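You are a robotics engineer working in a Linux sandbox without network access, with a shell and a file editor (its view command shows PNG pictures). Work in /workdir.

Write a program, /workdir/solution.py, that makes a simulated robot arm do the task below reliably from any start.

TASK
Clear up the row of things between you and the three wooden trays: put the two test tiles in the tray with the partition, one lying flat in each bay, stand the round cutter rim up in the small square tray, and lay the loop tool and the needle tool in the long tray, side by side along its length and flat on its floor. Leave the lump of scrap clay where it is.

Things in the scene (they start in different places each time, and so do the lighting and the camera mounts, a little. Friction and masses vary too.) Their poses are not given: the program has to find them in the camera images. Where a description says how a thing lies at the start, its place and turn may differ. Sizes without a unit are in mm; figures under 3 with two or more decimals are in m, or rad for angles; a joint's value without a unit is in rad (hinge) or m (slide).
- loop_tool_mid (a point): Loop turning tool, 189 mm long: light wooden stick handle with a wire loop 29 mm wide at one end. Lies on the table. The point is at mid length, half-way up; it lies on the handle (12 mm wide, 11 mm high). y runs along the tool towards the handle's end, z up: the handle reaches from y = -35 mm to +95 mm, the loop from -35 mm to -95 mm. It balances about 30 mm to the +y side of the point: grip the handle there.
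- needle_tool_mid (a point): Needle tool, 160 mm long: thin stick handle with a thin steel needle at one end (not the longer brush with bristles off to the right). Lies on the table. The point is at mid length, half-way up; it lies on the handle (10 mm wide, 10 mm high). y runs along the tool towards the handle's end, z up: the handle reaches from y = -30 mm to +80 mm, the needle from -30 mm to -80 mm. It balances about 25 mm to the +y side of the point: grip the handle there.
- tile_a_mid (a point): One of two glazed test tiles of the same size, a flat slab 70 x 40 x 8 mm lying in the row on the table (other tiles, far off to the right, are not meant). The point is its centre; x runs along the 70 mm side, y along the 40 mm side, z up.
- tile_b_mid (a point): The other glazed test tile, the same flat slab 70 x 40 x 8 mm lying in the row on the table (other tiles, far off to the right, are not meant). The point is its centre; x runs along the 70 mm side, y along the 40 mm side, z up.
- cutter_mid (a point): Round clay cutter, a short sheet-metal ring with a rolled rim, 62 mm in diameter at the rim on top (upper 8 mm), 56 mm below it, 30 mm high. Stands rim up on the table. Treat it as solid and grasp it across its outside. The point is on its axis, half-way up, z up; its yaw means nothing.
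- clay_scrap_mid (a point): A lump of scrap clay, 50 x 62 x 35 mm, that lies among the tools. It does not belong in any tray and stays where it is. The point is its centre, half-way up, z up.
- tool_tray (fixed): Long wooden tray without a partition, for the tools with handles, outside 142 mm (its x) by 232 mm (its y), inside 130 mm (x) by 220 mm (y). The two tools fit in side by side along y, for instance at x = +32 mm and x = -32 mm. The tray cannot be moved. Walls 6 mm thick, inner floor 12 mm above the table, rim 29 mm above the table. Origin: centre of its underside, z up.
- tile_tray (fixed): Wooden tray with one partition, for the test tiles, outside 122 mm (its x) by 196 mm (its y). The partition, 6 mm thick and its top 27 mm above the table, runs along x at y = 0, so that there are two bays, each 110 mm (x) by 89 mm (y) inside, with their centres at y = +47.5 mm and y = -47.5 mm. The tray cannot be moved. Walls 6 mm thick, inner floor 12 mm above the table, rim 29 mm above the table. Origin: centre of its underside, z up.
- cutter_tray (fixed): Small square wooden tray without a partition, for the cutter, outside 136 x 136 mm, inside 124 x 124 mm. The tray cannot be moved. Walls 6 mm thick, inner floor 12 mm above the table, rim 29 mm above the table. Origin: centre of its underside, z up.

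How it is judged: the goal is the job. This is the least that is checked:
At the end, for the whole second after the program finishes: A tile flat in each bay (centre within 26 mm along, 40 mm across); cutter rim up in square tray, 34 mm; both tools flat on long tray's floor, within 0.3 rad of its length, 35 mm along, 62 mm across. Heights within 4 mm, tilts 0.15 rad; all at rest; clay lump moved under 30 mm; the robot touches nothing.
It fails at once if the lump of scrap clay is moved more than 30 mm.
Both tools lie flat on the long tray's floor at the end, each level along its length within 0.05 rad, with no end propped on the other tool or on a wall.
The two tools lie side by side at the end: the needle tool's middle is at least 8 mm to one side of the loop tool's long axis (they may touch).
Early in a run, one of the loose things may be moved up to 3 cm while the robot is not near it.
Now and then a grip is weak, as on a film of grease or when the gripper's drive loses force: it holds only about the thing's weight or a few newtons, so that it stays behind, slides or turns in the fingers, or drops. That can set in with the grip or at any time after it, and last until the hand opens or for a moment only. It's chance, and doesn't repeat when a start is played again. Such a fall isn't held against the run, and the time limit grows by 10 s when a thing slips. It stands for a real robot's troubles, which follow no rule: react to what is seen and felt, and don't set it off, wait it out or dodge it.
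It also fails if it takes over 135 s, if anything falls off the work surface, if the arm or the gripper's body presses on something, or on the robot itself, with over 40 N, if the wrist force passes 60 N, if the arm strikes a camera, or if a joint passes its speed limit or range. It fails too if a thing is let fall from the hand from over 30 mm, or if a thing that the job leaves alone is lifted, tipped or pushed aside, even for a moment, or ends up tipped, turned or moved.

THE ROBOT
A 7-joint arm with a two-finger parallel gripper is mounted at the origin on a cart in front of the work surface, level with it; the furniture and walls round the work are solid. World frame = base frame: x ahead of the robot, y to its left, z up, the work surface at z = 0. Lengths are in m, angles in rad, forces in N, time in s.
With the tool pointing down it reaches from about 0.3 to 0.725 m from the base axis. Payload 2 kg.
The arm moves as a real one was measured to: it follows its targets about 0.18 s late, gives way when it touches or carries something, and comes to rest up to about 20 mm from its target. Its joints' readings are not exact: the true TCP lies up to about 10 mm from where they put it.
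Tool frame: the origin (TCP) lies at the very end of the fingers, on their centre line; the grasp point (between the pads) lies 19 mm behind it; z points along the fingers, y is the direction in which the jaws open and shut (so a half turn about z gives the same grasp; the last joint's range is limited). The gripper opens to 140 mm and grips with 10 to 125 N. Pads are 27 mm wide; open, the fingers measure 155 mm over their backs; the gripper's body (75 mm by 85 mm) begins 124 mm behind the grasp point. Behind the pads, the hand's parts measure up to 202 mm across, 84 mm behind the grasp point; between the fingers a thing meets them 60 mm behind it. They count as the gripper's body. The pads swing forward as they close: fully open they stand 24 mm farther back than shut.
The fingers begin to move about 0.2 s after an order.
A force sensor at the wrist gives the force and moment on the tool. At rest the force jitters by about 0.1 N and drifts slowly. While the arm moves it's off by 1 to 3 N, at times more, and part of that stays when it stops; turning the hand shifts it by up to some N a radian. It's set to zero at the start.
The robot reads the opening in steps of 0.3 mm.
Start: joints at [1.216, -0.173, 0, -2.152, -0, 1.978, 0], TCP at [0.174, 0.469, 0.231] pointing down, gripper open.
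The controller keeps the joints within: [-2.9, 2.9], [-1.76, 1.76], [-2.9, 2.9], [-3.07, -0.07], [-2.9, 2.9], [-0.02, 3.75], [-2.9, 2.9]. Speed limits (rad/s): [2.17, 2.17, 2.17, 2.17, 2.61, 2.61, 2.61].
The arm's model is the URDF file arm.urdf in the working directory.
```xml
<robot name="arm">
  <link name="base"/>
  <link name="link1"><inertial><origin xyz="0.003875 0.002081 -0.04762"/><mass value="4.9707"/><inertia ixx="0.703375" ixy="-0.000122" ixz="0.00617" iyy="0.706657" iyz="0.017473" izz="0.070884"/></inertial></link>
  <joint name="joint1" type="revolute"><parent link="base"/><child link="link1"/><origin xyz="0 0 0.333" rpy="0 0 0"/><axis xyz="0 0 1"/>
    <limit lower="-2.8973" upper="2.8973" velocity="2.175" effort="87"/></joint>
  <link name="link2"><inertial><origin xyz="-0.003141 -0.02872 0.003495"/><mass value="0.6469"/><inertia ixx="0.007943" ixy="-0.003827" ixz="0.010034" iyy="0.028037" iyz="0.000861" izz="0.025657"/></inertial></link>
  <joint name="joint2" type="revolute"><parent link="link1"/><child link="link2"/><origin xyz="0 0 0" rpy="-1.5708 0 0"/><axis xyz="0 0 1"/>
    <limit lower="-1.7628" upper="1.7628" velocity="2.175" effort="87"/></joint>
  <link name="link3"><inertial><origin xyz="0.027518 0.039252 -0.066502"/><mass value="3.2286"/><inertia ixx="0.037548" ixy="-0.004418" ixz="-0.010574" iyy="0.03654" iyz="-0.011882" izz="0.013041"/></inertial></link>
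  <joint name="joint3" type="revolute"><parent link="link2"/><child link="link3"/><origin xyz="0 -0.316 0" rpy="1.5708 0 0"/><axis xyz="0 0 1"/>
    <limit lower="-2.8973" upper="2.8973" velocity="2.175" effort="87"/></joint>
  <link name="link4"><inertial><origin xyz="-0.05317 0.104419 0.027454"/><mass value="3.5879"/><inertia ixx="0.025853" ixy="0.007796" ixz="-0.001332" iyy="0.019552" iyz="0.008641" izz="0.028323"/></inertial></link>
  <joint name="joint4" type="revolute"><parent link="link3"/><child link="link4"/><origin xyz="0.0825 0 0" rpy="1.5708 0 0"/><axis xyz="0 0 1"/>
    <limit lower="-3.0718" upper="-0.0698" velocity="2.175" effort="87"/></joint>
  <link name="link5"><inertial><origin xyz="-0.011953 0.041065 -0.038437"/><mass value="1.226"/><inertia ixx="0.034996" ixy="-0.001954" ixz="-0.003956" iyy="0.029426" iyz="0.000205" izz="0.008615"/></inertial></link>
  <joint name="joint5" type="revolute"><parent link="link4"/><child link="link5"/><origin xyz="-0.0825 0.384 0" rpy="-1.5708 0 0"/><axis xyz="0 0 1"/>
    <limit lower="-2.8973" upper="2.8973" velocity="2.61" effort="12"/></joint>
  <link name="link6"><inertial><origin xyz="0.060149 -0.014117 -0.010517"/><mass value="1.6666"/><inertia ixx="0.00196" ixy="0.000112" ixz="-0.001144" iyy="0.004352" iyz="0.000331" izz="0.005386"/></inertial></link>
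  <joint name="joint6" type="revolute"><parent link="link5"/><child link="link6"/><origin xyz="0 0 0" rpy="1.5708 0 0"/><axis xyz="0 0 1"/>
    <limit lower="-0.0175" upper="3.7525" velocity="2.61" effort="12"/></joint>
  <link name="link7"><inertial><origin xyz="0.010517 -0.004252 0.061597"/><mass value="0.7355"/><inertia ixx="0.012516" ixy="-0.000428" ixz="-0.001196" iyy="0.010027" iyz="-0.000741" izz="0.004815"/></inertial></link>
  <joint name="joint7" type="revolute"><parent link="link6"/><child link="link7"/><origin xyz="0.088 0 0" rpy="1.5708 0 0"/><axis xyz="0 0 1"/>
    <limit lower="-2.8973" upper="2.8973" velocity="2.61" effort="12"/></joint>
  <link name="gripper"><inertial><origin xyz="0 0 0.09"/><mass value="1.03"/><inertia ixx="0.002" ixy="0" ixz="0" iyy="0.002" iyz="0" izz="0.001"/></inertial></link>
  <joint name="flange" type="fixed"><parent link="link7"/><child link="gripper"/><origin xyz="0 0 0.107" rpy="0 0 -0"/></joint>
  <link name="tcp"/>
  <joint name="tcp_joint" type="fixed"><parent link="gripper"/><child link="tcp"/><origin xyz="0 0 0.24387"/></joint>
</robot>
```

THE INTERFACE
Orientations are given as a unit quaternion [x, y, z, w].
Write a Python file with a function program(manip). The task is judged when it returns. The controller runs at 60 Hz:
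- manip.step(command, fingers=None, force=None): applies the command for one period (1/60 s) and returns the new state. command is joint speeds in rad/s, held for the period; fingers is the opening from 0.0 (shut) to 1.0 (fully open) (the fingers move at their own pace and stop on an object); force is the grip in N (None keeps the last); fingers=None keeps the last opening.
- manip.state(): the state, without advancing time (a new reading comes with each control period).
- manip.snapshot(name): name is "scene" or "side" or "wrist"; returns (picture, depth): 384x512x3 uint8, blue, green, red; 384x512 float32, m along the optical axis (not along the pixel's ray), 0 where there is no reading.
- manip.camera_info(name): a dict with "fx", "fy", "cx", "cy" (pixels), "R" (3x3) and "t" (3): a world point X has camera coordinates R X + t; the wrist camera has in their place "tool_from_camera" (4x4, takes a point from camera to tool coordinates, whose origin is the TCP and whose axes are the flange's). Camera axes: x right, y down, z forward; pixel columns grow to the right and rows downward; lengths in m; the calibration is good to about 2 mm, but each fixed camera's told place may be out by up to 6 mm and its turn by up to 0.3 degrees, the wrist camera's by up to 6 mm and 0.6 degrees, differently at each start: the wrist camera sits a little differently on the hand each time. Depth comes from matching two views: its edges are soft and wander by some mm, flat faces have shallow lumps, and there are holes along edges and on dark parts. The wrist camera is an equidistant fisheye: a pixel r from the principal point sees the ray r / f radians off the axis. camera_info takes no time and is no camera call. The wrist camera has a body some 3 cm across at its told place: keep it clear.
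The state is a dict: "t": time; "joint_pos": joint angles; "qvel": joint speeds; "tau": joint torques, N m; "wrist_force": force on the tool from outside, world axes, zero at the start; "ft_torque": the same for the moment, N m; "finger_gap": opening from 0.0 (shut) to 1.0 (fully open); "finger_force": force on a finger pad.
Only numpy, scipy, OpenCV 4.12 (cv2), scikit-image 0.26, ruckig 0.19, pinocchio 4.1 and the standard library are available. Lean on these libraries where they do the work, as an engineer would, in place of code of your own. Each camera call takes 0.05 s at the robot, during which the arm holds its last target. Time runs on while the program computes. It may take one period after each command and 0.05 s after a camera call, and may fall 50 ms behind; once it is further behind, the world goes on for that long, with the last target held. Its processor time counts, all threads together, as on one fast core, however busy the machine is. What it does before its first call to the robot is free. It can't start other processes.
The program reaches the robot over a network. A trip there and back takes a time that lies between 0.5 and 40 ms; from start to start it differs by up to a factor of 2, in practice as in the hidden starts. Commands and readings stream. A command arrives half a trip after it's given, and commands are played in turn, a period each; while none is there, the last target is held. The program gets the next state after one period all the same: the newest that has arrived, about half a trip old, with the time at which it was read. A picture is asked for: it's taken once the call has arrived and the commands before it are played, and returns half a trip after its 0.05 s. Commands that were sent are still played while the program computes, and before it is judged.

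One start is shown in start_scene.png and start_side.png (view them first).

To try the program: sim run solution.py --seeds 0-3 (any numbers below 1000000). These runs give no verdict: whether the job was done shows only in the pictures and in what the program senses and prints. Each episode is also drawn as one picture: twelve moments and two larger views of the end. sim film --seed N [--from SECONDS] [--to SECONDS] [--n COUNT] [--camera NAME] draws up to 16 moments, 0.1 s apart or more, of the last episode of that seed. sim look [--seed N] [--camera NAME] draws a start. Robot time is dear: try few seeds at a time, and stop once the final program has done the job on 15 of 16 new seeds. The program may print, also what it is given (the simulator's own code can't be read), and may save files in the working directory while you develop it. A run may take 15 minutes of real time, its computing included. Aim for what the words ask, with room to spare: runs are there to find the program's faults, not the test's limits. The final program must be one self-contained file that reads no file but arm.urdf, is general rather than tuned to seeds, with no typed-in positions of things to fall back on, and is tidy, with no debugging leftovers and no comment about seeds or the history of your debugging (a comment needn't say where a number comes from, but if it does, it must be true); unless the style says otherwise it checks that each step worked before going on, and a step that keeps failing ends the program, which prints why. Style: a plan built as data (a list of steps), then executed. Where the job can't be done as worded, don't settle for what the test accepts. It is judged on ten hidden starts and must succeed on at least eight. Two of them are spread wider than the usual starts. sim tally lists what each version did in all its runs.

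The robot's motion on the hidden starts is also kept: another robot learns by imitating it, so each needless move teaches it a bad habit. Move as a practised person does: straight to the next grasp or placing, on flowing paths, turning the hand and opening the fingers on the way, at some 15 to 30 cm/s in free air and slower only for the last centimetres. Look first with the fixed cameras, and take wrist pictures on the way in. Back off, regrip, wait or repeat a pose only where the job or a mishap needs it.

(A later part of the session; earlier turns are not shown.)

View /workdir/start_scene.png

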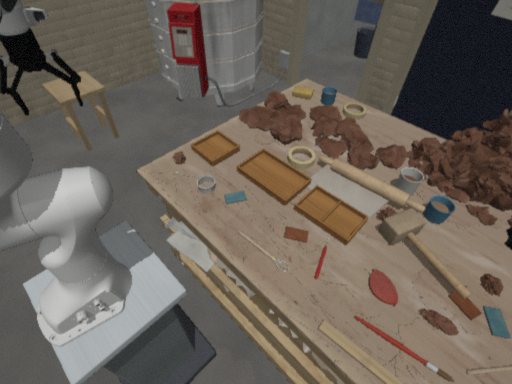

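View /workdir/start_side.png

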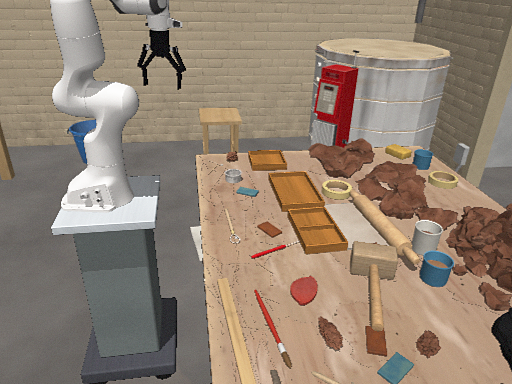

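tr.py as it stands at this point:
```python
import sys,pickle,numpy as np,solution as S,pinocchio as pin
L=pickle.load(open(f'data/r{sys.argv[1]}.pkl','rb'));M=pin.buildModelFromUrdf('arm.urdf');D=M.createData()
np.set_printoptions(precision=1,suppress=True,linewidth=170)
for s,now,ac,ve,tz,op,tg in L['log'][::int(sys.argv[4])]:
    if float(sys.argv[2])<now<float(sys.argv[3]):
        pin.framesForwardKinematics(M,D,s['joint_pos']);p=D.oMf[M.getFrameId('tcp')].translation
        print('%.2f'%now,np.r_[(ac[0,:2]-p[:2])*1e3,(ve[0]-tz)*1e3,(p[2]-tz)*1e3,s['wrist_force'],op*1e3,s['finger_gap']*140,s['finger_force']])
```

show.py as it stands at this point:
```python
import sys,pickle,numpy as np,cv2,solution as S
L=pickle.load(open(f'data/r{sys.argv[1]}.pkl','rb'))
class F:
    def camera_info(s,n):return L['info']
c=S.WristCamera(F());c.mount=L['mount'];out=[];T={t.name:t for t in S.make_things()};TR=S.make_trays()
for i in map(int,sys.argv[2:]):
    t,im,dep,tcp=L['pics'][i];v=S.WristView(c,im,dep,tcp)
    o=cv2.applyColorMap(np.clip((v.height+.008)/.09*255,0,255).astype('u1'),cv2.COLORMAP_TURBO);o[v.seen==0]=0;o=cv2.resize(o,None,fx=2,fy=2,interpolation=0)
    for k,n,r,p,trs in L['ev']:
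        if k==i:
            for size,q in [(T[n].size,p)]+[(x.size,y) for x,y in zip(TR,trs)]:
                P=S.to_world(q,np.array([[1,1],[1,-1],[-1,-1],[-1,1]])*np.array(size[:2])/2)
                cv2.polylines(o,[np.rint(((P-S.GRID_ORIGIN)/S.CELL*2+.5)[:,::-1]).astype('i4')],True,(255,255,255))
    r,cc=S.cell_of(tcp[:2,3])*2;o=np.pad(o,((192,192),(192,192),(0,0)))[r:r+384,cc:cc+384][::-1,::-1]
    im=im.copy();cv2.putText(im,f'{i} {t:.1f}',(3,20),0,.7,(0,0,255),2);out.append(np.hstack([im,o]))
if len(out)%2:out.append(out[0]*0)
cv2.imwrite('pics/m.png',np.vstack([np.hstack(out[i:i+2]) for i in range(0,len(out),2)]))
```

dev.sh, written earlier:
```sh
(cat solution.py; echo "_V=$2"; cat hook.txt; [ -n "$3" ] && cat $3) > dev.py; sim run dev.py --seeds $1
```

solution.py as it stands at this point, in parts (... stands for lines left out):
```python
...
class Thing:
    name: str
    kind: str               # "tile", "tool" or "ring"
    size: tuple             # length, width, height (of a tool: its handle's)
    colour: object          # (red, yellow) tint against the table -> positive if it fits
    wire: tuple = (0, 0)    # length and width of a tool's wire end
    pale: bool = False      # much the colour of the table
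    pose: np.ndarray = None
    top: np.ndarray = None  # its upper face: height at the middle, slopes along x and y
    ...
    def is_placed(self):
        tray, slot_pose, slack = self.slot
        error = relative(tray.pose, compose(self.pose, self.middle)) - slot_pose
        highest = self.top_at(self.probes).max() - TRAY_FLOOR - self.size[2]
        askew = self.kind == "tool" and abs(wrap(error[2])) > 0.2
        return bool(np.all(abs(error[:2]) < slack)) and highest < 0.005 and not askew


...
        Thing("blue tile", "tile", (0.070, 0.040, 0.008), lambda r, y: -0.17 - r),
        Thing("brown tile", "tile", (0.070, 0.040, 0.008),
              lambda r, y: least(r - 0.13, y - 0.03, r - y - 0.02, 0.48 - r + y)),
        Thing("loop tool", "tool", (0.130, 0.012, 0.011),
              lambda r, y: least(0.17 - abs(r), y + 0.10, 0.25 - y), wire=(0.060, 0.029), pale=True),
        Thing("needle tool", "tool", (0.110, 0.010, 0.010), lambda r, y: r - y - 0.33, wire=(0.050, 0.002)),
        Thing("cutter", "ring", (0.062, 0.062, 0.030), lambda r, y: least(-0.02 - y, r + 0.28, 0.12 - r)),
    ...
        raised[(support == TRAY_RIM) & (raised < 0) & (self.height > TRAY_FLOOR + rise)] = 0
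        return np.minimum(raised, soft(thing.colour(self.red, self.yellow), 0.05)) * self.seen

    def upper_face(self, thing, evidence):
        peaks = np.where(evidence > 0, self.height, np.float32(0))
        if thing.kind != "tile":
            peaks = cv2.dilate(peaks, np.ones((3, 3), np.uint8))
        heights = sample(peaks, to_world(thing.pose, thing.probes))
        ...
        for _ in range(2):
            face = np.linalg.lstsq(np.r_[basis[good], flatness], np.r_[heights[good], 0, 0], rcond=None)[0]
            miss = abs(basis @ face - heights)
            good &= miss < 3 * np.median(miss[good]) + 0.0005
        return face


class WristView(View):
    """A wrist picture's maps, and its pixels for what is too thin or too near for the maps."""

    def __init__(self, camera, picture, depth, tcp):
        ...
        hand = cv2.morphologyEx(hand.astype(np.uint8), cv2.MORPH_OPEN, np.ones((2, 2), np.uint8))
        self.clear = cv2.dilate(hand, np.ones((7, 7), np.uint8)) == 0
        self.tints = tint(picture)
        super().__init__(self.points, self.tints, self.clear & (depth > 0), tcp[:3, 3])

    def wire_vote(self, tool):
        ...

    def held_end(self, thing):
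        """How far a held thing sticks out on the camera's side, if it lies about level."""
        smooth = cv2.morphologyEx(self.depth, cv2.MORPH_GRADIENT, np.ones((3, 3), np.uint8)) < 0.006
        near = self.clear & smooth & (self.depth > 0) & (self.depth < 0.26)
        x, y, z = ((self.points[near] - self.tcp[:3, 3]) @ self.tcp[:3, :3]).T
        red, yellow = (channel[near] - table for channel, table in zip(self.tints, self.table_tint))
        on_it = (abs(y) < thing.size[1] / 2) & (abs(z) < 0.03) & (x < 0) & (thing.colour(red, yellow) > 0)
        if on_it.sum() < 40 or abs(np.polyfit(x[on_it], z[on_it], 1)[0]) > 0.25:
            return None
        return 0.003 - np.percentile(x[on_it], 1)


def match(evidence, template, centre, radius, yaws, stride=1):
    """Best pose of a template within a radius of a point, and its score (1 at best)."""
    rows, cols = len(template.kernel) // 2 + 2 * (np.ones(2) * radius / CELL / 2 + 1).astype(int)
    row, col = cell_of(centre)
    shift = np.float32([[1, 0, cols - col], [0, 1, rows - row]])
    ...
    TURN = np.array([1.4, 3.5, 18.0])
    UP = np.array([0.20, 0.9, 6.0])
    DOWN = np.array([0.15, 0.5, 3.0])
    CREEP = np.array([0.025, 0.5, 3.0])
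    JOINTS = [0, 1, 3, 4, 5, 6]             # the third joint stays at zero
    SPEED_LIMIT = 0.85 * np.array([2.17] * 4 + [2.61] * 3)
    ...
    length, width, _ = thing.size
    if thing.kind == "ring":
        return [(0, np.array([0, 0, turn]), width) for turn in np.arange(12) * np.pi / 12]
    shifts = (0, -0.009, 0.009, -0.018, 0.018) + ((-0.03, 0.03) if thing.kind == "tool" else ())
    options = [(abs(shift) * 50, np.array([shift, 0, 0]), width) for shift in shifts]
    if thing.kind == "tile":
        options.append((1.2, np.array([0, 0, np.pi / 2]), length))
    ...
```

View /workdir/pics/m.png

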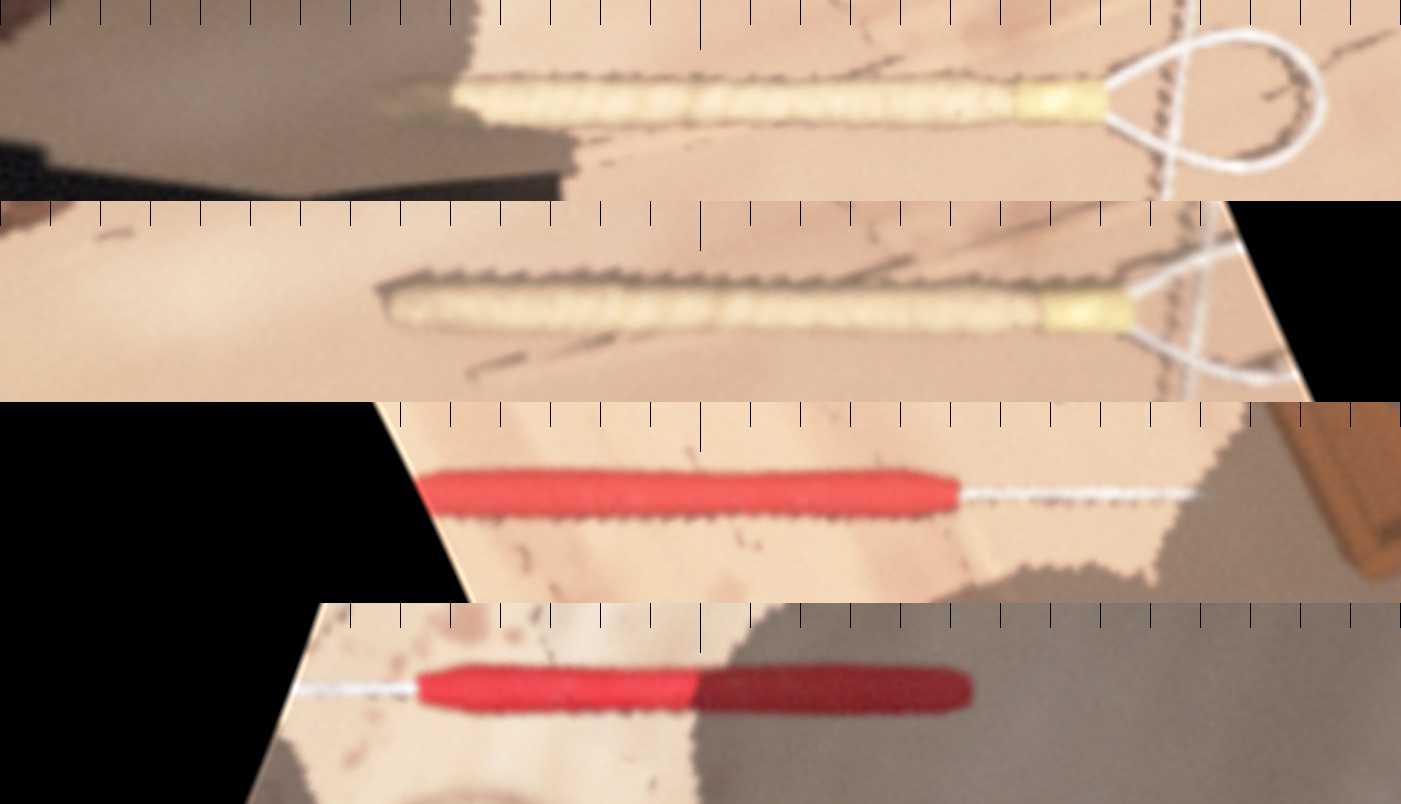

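```bash
cd /workdir; cat > ed.py <<'E'
s=open('solution.py').read()
def rep(a,b):
    global s
    assert s.count(a)==1,(s.count(a),a);s=s.replace(a,b)
def between(a,b,new):
    global s
    i=s.index(a);j=s.index(b,i);s=s[:i]+new+s[j:]
def save():open('solution.py','w').write(s)
E
python - <<'E'
exec(open('ed.py').read())
rep("(0.130, 0.012, 0.011)","(0.146, 0.011, 0.011)");rep("wire=(0.060, 0.029), pale=True","wire=(0.043, 0.029), balance=0.008, pale=True")
rep("(of a tool: its handle's)","(of a tool: its handle's, ferrule included)")
rep("    pale: bool","    balance: float = 0.0    # how far from the handle's middle, away from the wire, it balances\n    pale: bool")
rep("np.array([shift, 0, 0]), width) for shift in shifts]","np.array([centre + shift, 0, 0]), width) for shift in shifts]")
rep("    shifts = (0,","    centre = -np.sign(thing.wire_vote) * thing.balance\n    shifts = (0,")
rep("""        super().__init__(self.points, self.tints, self.clear & (depth > 0), tcp[:3, 3])""","""        self.steepness = cv2.morphologyEx(depth, cv2.MORPH_GRADIENT, np.ones((3, 3), np.uint8))
        fringe = (cv2.dilate(hand, np.ones((19, 19), np.uint8)) > 0) & (self.steepness > 0.008)
        super().__init__(self.points, self.tints, self.clear & ~fringe & (depth > 0), tcp[:3, 3])""")
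between("        smooth = cv2.morphologyEx(self.depth","        x, y, z = ((","        near = self.clear & (self.steepness < 0.006) & (self.depth > 0) & (self.depth < 0.26)\n")
between("        on_it = (abs(y)","\n\ndef match(",'''        on_it = (abs(y) < thing.size[1] / 2) & (abs(z) < 0.03) & (thing.colour(red, yellow) > 0)
        out, z = -x[on_it], z[on_it]
        root = (out > 0.012) & (out < 0.035)
        if root.sum() < 30:
            return None
        line = np.polyfit(out[root], z[root], 1)
        counts, edges = np.histogram(out[abs(np.polyval(line, out) - z) < 0.005], span(0.018, 0.130))
        counts = np.convolve(counts, np.ones(3) / 3, "same")
        thin = counts[1:] < 0.3 * counts[1:5].max()
        if abs(line[0]) > 0.25 or thin[0] or not thin.any():
            return None
        return edges[1 + np.argmax(thin)] + 0.001
''')
rep('''            good &= miss < 3 * np.median(miss[good]) + 0.0005
        return face
''','''            good &= miss < 3 * np.median(miss[good]) + 0.0005
        for floor in (0.0, TRAY_FLOOR):
            if np.abs(basis @ face - floor - thing.size[2]).max() < (0.006 if thing.kind == "ring" else 0.0035):
                return np.array([floor + thing.size[2], 0, 0])
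        return face
''')
rep('''    def upper_face(self, thing, evidence):
''','''    def upper_face(self, thing, evidence):
        """A plane through the thing's top; the exact one if it lies flat on the table or in a tray."""
''')
rep("highest < 0.005","highest < 0.001");rep("highest = self.top_at(self.probes).max() - TRAY_FLOOR - self.size[2]","flat = np.allclose(self.top, [TRAY_FLOOR + self.size[2], 0, 0])");rep("highest < 0.001","flat")
rep("np.array([0.025, 0.5, 3.0])","np.array([0.028, 0.5, 3.0])")
save()
E
bash dev.sh 0-3 0
```

```text
seed 0: ran (38.65 s, 0.25 s of it while the program computed)
  peaks (forces smoothed over 0.04 s; joint_speed as a share of its limit): {'wrist_N': 9.3, 'joint_speed': 0.75}
  printed:
    [0.65, 0.61, 0.56, 0.87, 0.84, 0.76, 0.81, 0.46]
    3.8 took brown tile loc[0. 0. 0.] h1.0 at0.6 gap38.5 op62 F26 pressFalse uh2.0
    8.3 ok err [-2.  9.] top [20.  0.  0.] vote 0.0
    10.7 took blue tile loc[0. 0. 0.] h1.8 at1.1 gap38.2 op62 F26 pressFalse uh2.5
    13.8 ok err [5. 0.] top [20.  0.  0.] vote 0.0
    16.3 took needle tool loc[0. 0. 0.] h1.0 at2.2 gap8.5 op32 F26 pressFalse uh2.2
    20.9 ok err [-0.  0.] top [22.  0.  0.] vote -3.2
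    23.9 took loop tool loc[0.008 0.    0.   ] h1.7 at3.0 gap9.2 op33 F26 pressFalse uh3.0
    24.3 s, carry loop tool: it slipped out of the fingers
    26.7 took loop tool loc[0.008 0.    0.   ] h1.6 at2.4 gap9.2 op33 F26 pressFalse uh2.5
    30.1 ok err [-0.  2.] top [23.  0.  0.] vote -4.1
    32.9 took cutter loc[0.    0.    1.571] h8.0 at5.5 gap58.7 op84 F25 pressFalse uh9.2
    36.6 ok err [-0.  1.] top [42.  0.  0.] vote 0.0
    Done: everything was seen lying in its tray.
    trip 0.0 file 1954
seed 1: ran (39.75 s, 0.31 s of it while the program computed)
  peaks (forces smoothed over 0.04 s; joint_speed as a share of its limit): {'wrist_N': 5.56, 'joint_speed': 0.6}
  printed:
    [0.61, 0.64, 0.57, 0.86, 0.9, 0.62, 0.86, 0.68]
    4.1 took loop tool loc[-0.008  0.     0.   ] h1.0 at2.4 gap9.2 op33 F26 pressFalse uh2.5
    8.4 ok err [ 0. -1.] top [23.  0.  0.] vote 3.1
    11.4 took brown tile loc[0. 0. 0.] h1.0 at0.2 gap38.5 op62 F25 pressFalse uh1.5
    15.3 ok err [1. 8.] top [20.  0.  0.] vote 0.0
    18.2 took blue tile loc[0. 0. 0.] h1.0 at1.0 gap38.2 op62 F25 pressFalse uh2.3
    21.6 ok err [-6.  5.] top [20.  0.  0.] vote 0.0
    24.2 took needle tool loc[0. 0. 0.] h1.2 at1.5 gap8.5 op32 F26 pressFalse uh1.6
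    28.1 ok err [-1.  1.] top [22.  0.  0.] vote 2.7
    32.8 took cutter loc[0.    0.    1.571] h8.0 at5.8 gap58.7 op84 F25 pressFalse uh9.5
    37.6 ok err [1. 0.] top [42.  0.  0.] vote 0.0
    Done: everything was seen lying in its tray.
    trip 0.0 file 1955
seed 2: ran (42.47 s, 0.31 s of it while the program computed)
  peaks (forces smoothed over 0.04 s; joint_speed as a share of its limit): {'wrist_N': 6.69, 'joint_speed': 0.8}
  printed:
    [0.6, 0.59, 0.58, 0.88, 0.88, 0.76, 0.66, 0.59]
    3.5 took needle tool loc[0. 0. 0.] h1.5 at3.0 gap8.9 op32 F26 pressFalse uh3.0
    3.9 s, carry needle tool: it slipped out of the fingers
    6.2 took needle tool loc[0. 0. 0.] h1.5 at2.9 gap8.9 op32 F26 pressFalse uh2.9
    9.5 ok err [-8. 14.] top [22.  0.  0.] vote -2.5
    12.2 took blue tile loc[0. 0. 0.] h1.7 at1.7 gap38.5 op62 F26 pressFalse uh3.1
    16.5 ok err [2. 0.] top [20.  0.  0.] vote 0.0
    19.7 took brown tile loc[0. 0. 0.] h1.9 at1.6 gap38.5 op62 F26 pressFalse uh3.0
    22.8 ok err [3. 1.] top [20.  0.  0.] vote 0.0
    26.4 took cutter loc[0.    0.    2.094] h8.0 at5.8 gap58.7 op84 F25 pressFalse uh9.5
    26.9 s, carry cutter: it slipped out of the fingers
    29.2 took cutter loc[0.    0.    1.571] h8.0 at5.6 gap58.3 op84 F25 pressFalse uh9.3
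    33.0 ok err [-0.  1.] top [42.  0.  0.] vote 0.0
    36.2 took loop tool loc[0.008 0.    0.   ] h1.0 at2.2 gap9.5 op33 F26 pressFalse uh2.3
    40.5 ok err [-1.  1.] top [23.  0.  0.] vote -4.0
    Done: everything was seen lying in its tray.
    trip 0.004 file 1959
seed 3: ran (38.47 s, 0.29 s of it while the program computed)
  peaks (forces smoothed over 0.04 s; joint_speed as a share of its limit): {'wrist_N': 8.74, 'joint_speed': 0.65}
  printed:
    [0.59, 0.58, 0.56, 0.89, 0.85, 0.56, 0.77, 0.57]
    3.4 took loop tool loc[0.008 0.    0.   ] h1.0 at2.8 gap9.5 op33 F26 pressFalse uh2.9
    8.3 ok err [-0.  4.] top [23.  0.  0.] vote -2.5
    11.1 took needle tool loc[0. 0. 0.] h1.7 at2.7 gap8.5 op32 F26 pressFalse uh2.8
       hold #8 None
    14.5 ok err [-1.  2.] top [22.  0.  0.] vote -2.3
    17.6 took cutter loc[0.    0.    2.356] h8.0 at5.1 gap57.6 op84 F25 pressFalse uh8.8
    21.6 ok err [-2. -0.] top [42.  0.  0.] vote 0.0
    25.3 took brown tile loc[0. 0. 0.] h1.5 at1.7 gap38.5 op62 F25 pressFalse uh3.1
    29.4 ok err [1. 1.] top [20.  0.  0.] vote 0.0
    32.3 took blue tile loc[0. 0. 0.] h1.0 at0.6 gap38.5 op62 F26 pressFalse uh1.9
    36.5 ok err [ 6. -1.] top [20.  0.  0.] vote 0.0
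    Done: everything was seen lying in its tray.
    trip 0.002 file 1958
seed 0 drawn, picture: /workdir/pics/film_33_0.png
seed 1 drawn, picture: /workdir/pics/film_33_1.png
seed 2 drawn, picture: /workdir/pics/film_33_2.png
seed 3 drawn, picture: /workdir/pics/film_33_3.png
4 run
```

View /workdir/pics/film_33_2.png

```bash
cd /workdir; python tr.py 1959 3.1 4.1 2; echo; python tr.py 1959 26.1 27 2; echo;  python tr.py 1954 23.6 24.4 2; echo; python tr.py 1955 28.1 32.8 8; python show.py 1959 1 2 3 4 5
```

View /workdir/pics/m.png

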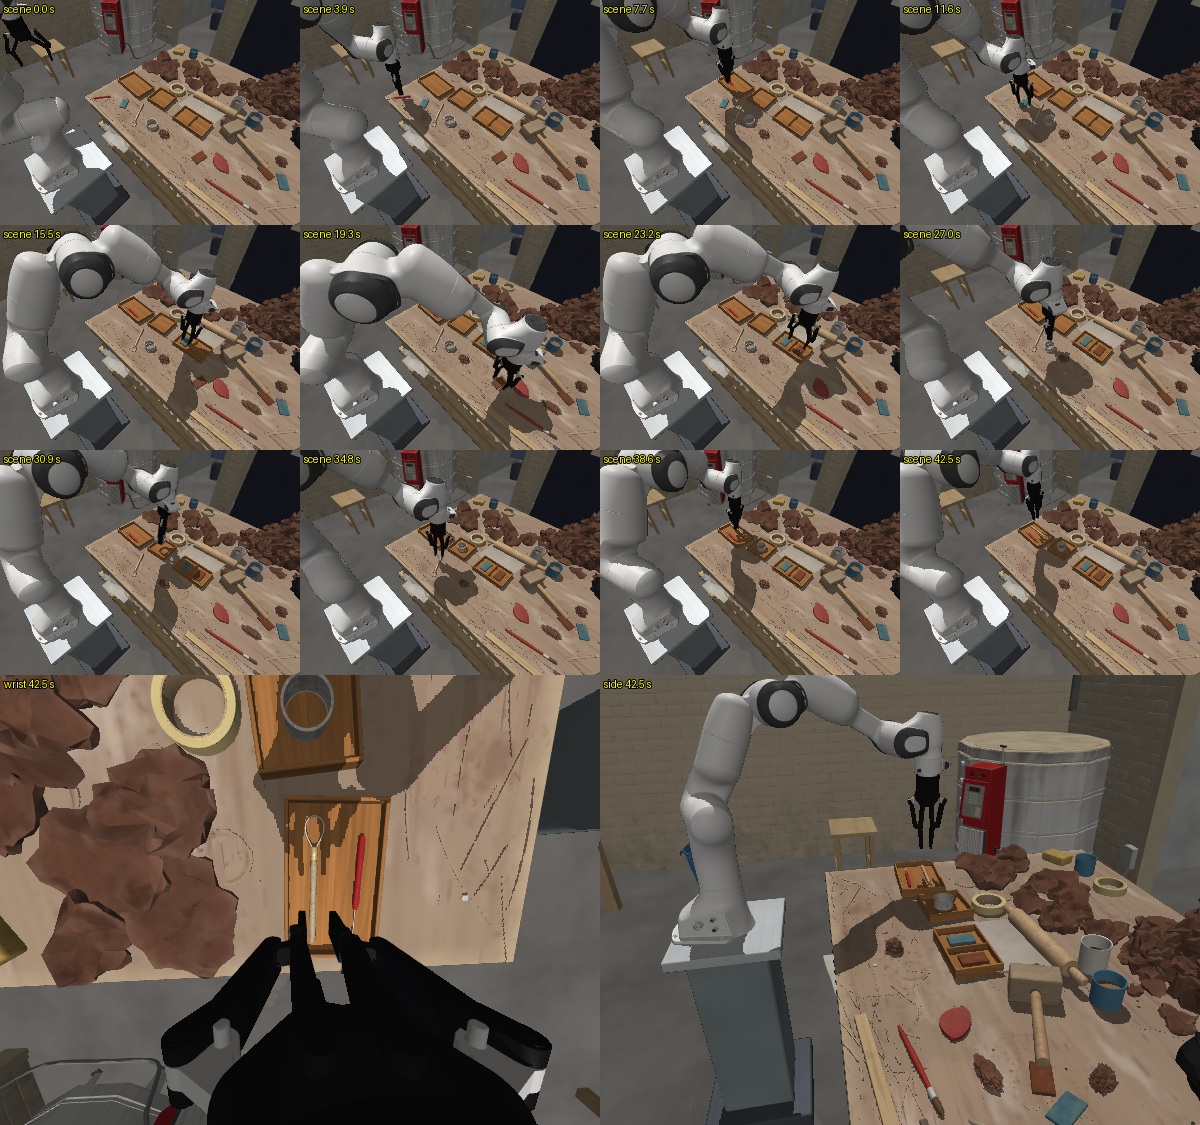

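```text
3.12 [-0.8 -0.2  1.5  2.9  0.   0.1 -0.2  0.  32.1  0. ]
3.15 [-0.8 -0.2  1.5  2.9  0.4  0.3  0.4  0.  32.1  0. ]
3.18 [-0.8 -0.2  1.5  2.9  0.1  0.1 -0.   0.  32.1  0. ]
3.22 [-0.8 -0.2  1.5  2.9  0.   0.1  0.2  0.  32.1  0. ]
3.25 [-0.8 -0.2  1.5  2.9 -0.  -0.   0.   0.  32.1  0. ]
3.28 [-0.8 -0.2  1.5  2.9  0.1  0.1  0.1  0.  32.1  0. ]
3.32 [-0.8 -0.2  1.5  2.9  0.   0.   0.1  0.  25.9  0. ]
3.35 [-0.8 -0.2  1.5  2.9  0.1  0.   0.1  0.  18.1  0. ]
3.38 [-0.8 -0.2  1.5  2.9 -1.7 -0.7  5.3  0.   9.9  6.8]
3.42 [-1.  -0.4  1.5  3.1 -0.2  0.2  1.   0.   8.9 26.1]
3.45 [-1.  -0.3  1.5  3.1 -0.5 -0.  -0.2  0.   8.9 26.1]
3.48 [-0.9 -0.3  1.5  3.  -0.5  0.2  2.7  0.   8.9 26.4]
3.52 [-0.9 -0.3  1.5  3.   0.1  0.4  1.7  0.   8.9 26.3]
3.55 [-0.9 -0.3  1.8  3.  -0.   0.2  1.7  0.   8.9 26.3]
3.58 [-0.9 -0.3  2.5  3.  -0.   0.1  1.2  0.   8.9 26.2]
3.62 [-1.  -0.3  3.8  3.   0.1  0.3  0.4  0.   8.9 25.8]
3.65 [-1.  -0.4  6.1  3.2 -0.1 -0.2 -0.8  0.   9.9  8.2]
3.68 [-1.4 -0.6  9.3  3.7 -0.4 -0.7 -1.   0.  10.2  2.3]
3.72 [-1.8 -0.9 13.6  4.9 -0.  -0.2 -1.2  0.  10.2  2. ]
3.75 [-2.  -1.  18.7  7.  -0.1  0.5 -1.3  0.  10.2  1.8]
3.78 [-2.  -1.  24.4 10.  -0.8  1.  -1.5  0.  10.2  1.5]
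3.82 [-1.6 -0.7 30.6 14.1 -0.1  0.7 -1.   0.  10.2  0. ]
3.85 [-1.1 -0.4 36.9 19.2 -0.7  0.2 -0.   0.   5.5  0. ]
3.88 [-0.5  0.  43.3 25.2 -0.6  1.1 -0.4 17.7  0.7  0. ]
3.92 [-0.   0.3 49.4 31.9  0.   1.  -0.3 17.7  0.   0. ]
3.95 [ 0.2  0.5 55.  39.1  0.9  0.7  0.1 17.7  0.   0. ]
3.98 [ 0.3  0.6 59.9 46.4  1.1  1.6 -0.1 17.7  0.   0. ]
4.02 [ 0.3  0.5 64.  53.5  0.6  0.9  0.  17.7  0.   0. ]
4.05 [ 0.1  0.4 67.  60.1  1.8 -0.4  0.2 17.7  0.   0. ]
4.08 [-0.1  0.3 69.  65.7  0.6 -0.6  1.4 17.7  2.4  0. ]

26.12 [-1.2  0.7  4.3  5.4 -0.5 -0.2  0.2  0.  83.9  0. ]
26.15 [-1.2  0.7  4.3  5.3 -0.5 -0.1  0.1  0.  83.9  0. ]
26.18 [-1.1  0.7  4.3  5.3 -0.5 -0.2  0.2  0.  83.9  0. ]
26.22 [-1.1  0.7  4.3  5.3 -0.4 -0.1  0.1  0.  81.5  0. ]
26.25 [-1.1  0.7  4.3  5.3 -0.4 -0.2  0.1  0.  74.   0. ]
26.28 [-1.   0.7  4.3  5.3 -0.5 -0.1 -0.2  0.  65.8  0. ]
26.32 [-1.   0.6  4.3  5.2 -3.4  1.2 15.6  0.  59.  23.4]
26.35 [-1.5  0.7  4.3  5.9 -0.5  0.1  0.7  0.  58.7 25.1]
26.38 [-1.5  0.6  4.3  5.9 -0.2 -0.3 -0.3  0.  58.7 25.1]
26.42 [-1.2  0.5  4.3  5.7 -0.3  0.1  1.7  0.  58.7 25.2]
26.45 [-1.2  0.5  4.4  5.7 -0.3 -0.4  1.9  0.  58.7 25.2]
26.48 [-1.2  0.5  4.9  5.7 -0.4 -0.3  1.9  0.  58.7 25.2]
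26.52 [-1.2  0.5  5.9  5.7 -0.5 -0.1 -0.2  0.  58.7 25.1]
26.55 [-1.2  0.5  7.7  5.7 -0.6 -0.2 -0.7  0.  58.7 25.1]
26.58 [-1.4  0.6 10.4  6.  -0.7 -0.4 -1.5  0.  59.3 13.5]
26.62 [-1.9  0.7 14.2  6.9  0.1 -0.1 -1.6  0.  60.4  4.5]
26.65 [-2.3  0.8 18.9  8.5 -0.1 -0.2 -1.5  0.  60.4  2.6]
26.68 [-2.5  0.8 24.4 11.1  0.   0.2 -2.   0.  60.4  1.8]
26.72 [-2.1  0.7 30.5 14.6 -0.2  0.3 -2.1  0.  60.4  1.5]
26.75 [-1.3  0.5 37.  19.2 -0.2 -0.6 -1.3  0.  60.4  0.9]
26.78 [-0.3  0.3 43.6 24.8 -0.1 -0.6 -0.2  0.  60.4  1.3]
26.82 [ 0.6  0.  50.1 31.3 -1.  -0.6  0.2  0.  57.3  0. ]
26.85 [ 1.4 -0.2 56.2 38.5 -0.8 -0.7 -1.2  0.  44.3  0. ]
26.88 [ 2.  -0.3 61.9 46.  -0.5 -0.5 -1.4 53.5 30.7  0. ]
26.92 [ 2.3 -0.2 66.8 53.7 -1.9 -0.3 -0.5 53.5 17.4  0. ]
26.95 [ 2.2 -0.3 70.7 61.  -1.5 -1.2  0.4 53.5  4.1  0. ]
26.98 [ 1.6 -0.6 73.7 67.8 -1.9  0.1  0.1 53.5  0.3  0. ]

23.62 [-1.2  0.1  1.7  2.8  1.  -1.   0.2  0.  33.1  0. ]
23.65 [-1.2  0.   1.7  2.8  0.9 -1.1  0.   0.  33.1  0. ]
23.68 [-1.2  0.   1.7  2.8  1.  -1.   0.3  0.  33.1  0. ]
23.72 [-1.2  0.   1.7  2.8  0.9 -0.9  0.1  0.  30.7  0. ]
23.75 [-1.2  0.   1.7  2.8  0.8 -1.   0.2  0.  23.2  0. ]
23.78 [-1.1  0.   1.7  2.8  1.2 -0.4  0.3  0.  14.7  0.1]
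23.82 [-1.3  0.1  1.7  3.   0.7 -0.6  1.   0.   9.2 25.7]
23.85 [-1.4  0.1  1.7  3.1  1.3 -1.   0.3  0.   9.2 25.7]
23.88 [-1.3  0.1  1.7  3.   0.6 -0.8  1.2  0.   9.2 25.9]
23.92 [-1.2  0.1  1.7  3.   0.9 -0.9  1.7  0.   9.2 25.9]
23.95 [-1.2  0.1  1.8  3.   1.1 -0.8  1.5  0.   9.2 25.9]
23.98 [-1.2  0.1  2.3  3.   1.  -1.2  1.2  0.   9.2 25.8]
24.02 [-1.2  0.1  3.3  3.   0.9 -0.6  1.   0.   9.2 25.8]
24.05 [-1.3  0.1  5.1  3.1  0.7 -0.7 -0.7  0.   9.9 19.8]
24.08 [-1.5  0.2  7.8  3.4  0.9 -0.8 -1.2  0.  10.6  5.1]
24.12 [-1.9  0.3 11.6  4.2  1.2 -0.6 -1.5  0.  10.9  2.4]
24.15 [-2.3  0.5 16.3  5.8  0.9 -0.7 -1.2  0.  10.9  2.1]
24.18 [-2.3  0.6 21.7  8.3  1.  -0.9 -1.5  0.  10.9  1.8]
24.22 [-2.   0.5 27.7 11.8  1.5 -0.8 -1.   0.  10.9  0. ]
24.25 [-1.3  0.4 34.  16.4  1.8 -0.7 -1.3  0.   5.8  0. ]
24.28 [-0.5  0.1 40.3 21.9  1.7 -0.6 -0.7 17.7  0.7  0. ]
24.32 [ 0.4 -0.1 46.5 28.2  0.3 -1.2 -0.2 17.7  0.   0. ]
24.35 [ 0.9 -0.2 52.4 35.2  0.2 -1.2  0.9 17.7  0.   0. ]
24.38 [ 1.3 -0.3 57.7 42.4 -0.  -0.9 -0.6 17.7  0.   0. ]

28.28 [-5.6  1.5 74.5 71.5  0.8 -1.4  1.6 84.  24.6  0. ]
28.44 [-10.6  -0.1  73.5  76.9   1.8   0.3   0.9  84.   46.7   0. ]
28.59 [-18.9  -0.3  70.   69.4   1.2   0.2   0.1  84.   80.1   0. ]
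28.73 [-14.    0.2  70.   66.9  -1.3  -0.    0.6  84.   83.9   0. ]
28.86 [-3.3  0.  70.  68.8 -0.9 -0.1  1.1 84.  83.9  0. ]
28.99 [-0.3 -0.2 70.  72.3 -0.5 -0.   0.8 84.  83.9  0. ]
29.13 [-2.9 -0.8 70.  72.5  0.3  0.2  0.1 84.  83.9  0. ]
29.26 [-3.9 -1.  70.  69.9 -0.2  0.6 -0.6 84.  83.9  0. ]
29.39 [-3.3  0.2 70.  67.3 -0.3  0.6 -0.5 84.  83.9  0. ]
29.53 [-2.3  1.2 70.  67.5 -0.5 -0.3 -1.3 84.  83.9  0. ]
29.66 [-2.   0.8 70.  69.6  0.6  0.1 -0.5 84.  83.9  0. ]
29.79 [-2.1 -0.4 70.  70.8 -1.4  0.2 -0.2 84.  83.9  0. ]
29.93 [-1.8 -0.8 70.  70.5 -0.1 -0.5  0.6 84.  83.9  0. ]
30.06 [-1.4 -0.2 70.  69.5 -0.3  0.5  0.6 84.  83.9  0. ]
30.19 [-1.3  0.5 70.  69.1 -2.1  0.7 -0.5 84.  83.9  0. ]
30.33 [-1.7  0.4 70.  69.5  0.1  0.3  0.1 84.  83.9  0. ]
30.46 [-1.9 -0.1 70.  70.1 -0.3 -0.1 -0.5 84.  83.9  0. ]
30.64 [-1.  -0.2 70.8 71.1 -1.   0.9  0.7 84.  83.9  0. ]
30.78 [ 1.   0.3 70.8 71.  -1.8  0.7  0.3 84.  83.9  0. ]
30.91 [ 1.3  0.8 70.8 71.  -0.6  0.5  0.3 84.  83.9  0. ]
31.04 [ 1.5  1.2 70.8 71.  -1.3  0.7 -0.  84.  83.9  0. ]
31.18 [ 1.1  0.7 70.8 71.  -1.1  0.9  0.3 84.  83.9  0. ]
31.31 [ 0.5 -0.1 70.8 71.  -0.8  1.5 -0.  84.  83.9  0. ]
31.44 [ 0.2 -0.3 67.7 70.8 -1.3  1.2  1.5 84.  83.9  0. ]
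31.58 [-0.2  0.6 56.7 65.  -0.4  1.   0.9 84.  83.9  0. ]
31.71 [ 0.2  0.3 39.7 49.  -2.   0.9  0.5 84.  83.9  0. ]
31.84 [ 0.5  0.  23.5 29.5 -0.9  0.9 -0.1 84.  83.9  0. ]
31.98 [-0.1  0.4 14.4 15.3 -1.1  1.  -1.1 84.  83.9  0. ]
32.11 [-0.   0.4 10.3  9.9 -1.   1.  -0.4 84.  83.9  0. ]
32.24 [ 0.   0.2  6.5  8.3 -1.3  0.7  0.4 84.  83.9  0. ]
32.38 [-0.7  0.5  4.4  6.4 -0.8  1.5  0.  84.  83.9  0. ]
32.51 [-0.6  0.3  4.3  5.4 -0.9  0.9  0.3  0.  83.9  0. ]
32.64 [-0.6  0.3  4.3  5.4 -1.   1.   0.2  0.  81.5  0. ]
32.78 [-0.9  0.5  4.3  6.  -1.2  1.6  0.8  0.  58.7 25.1]
```

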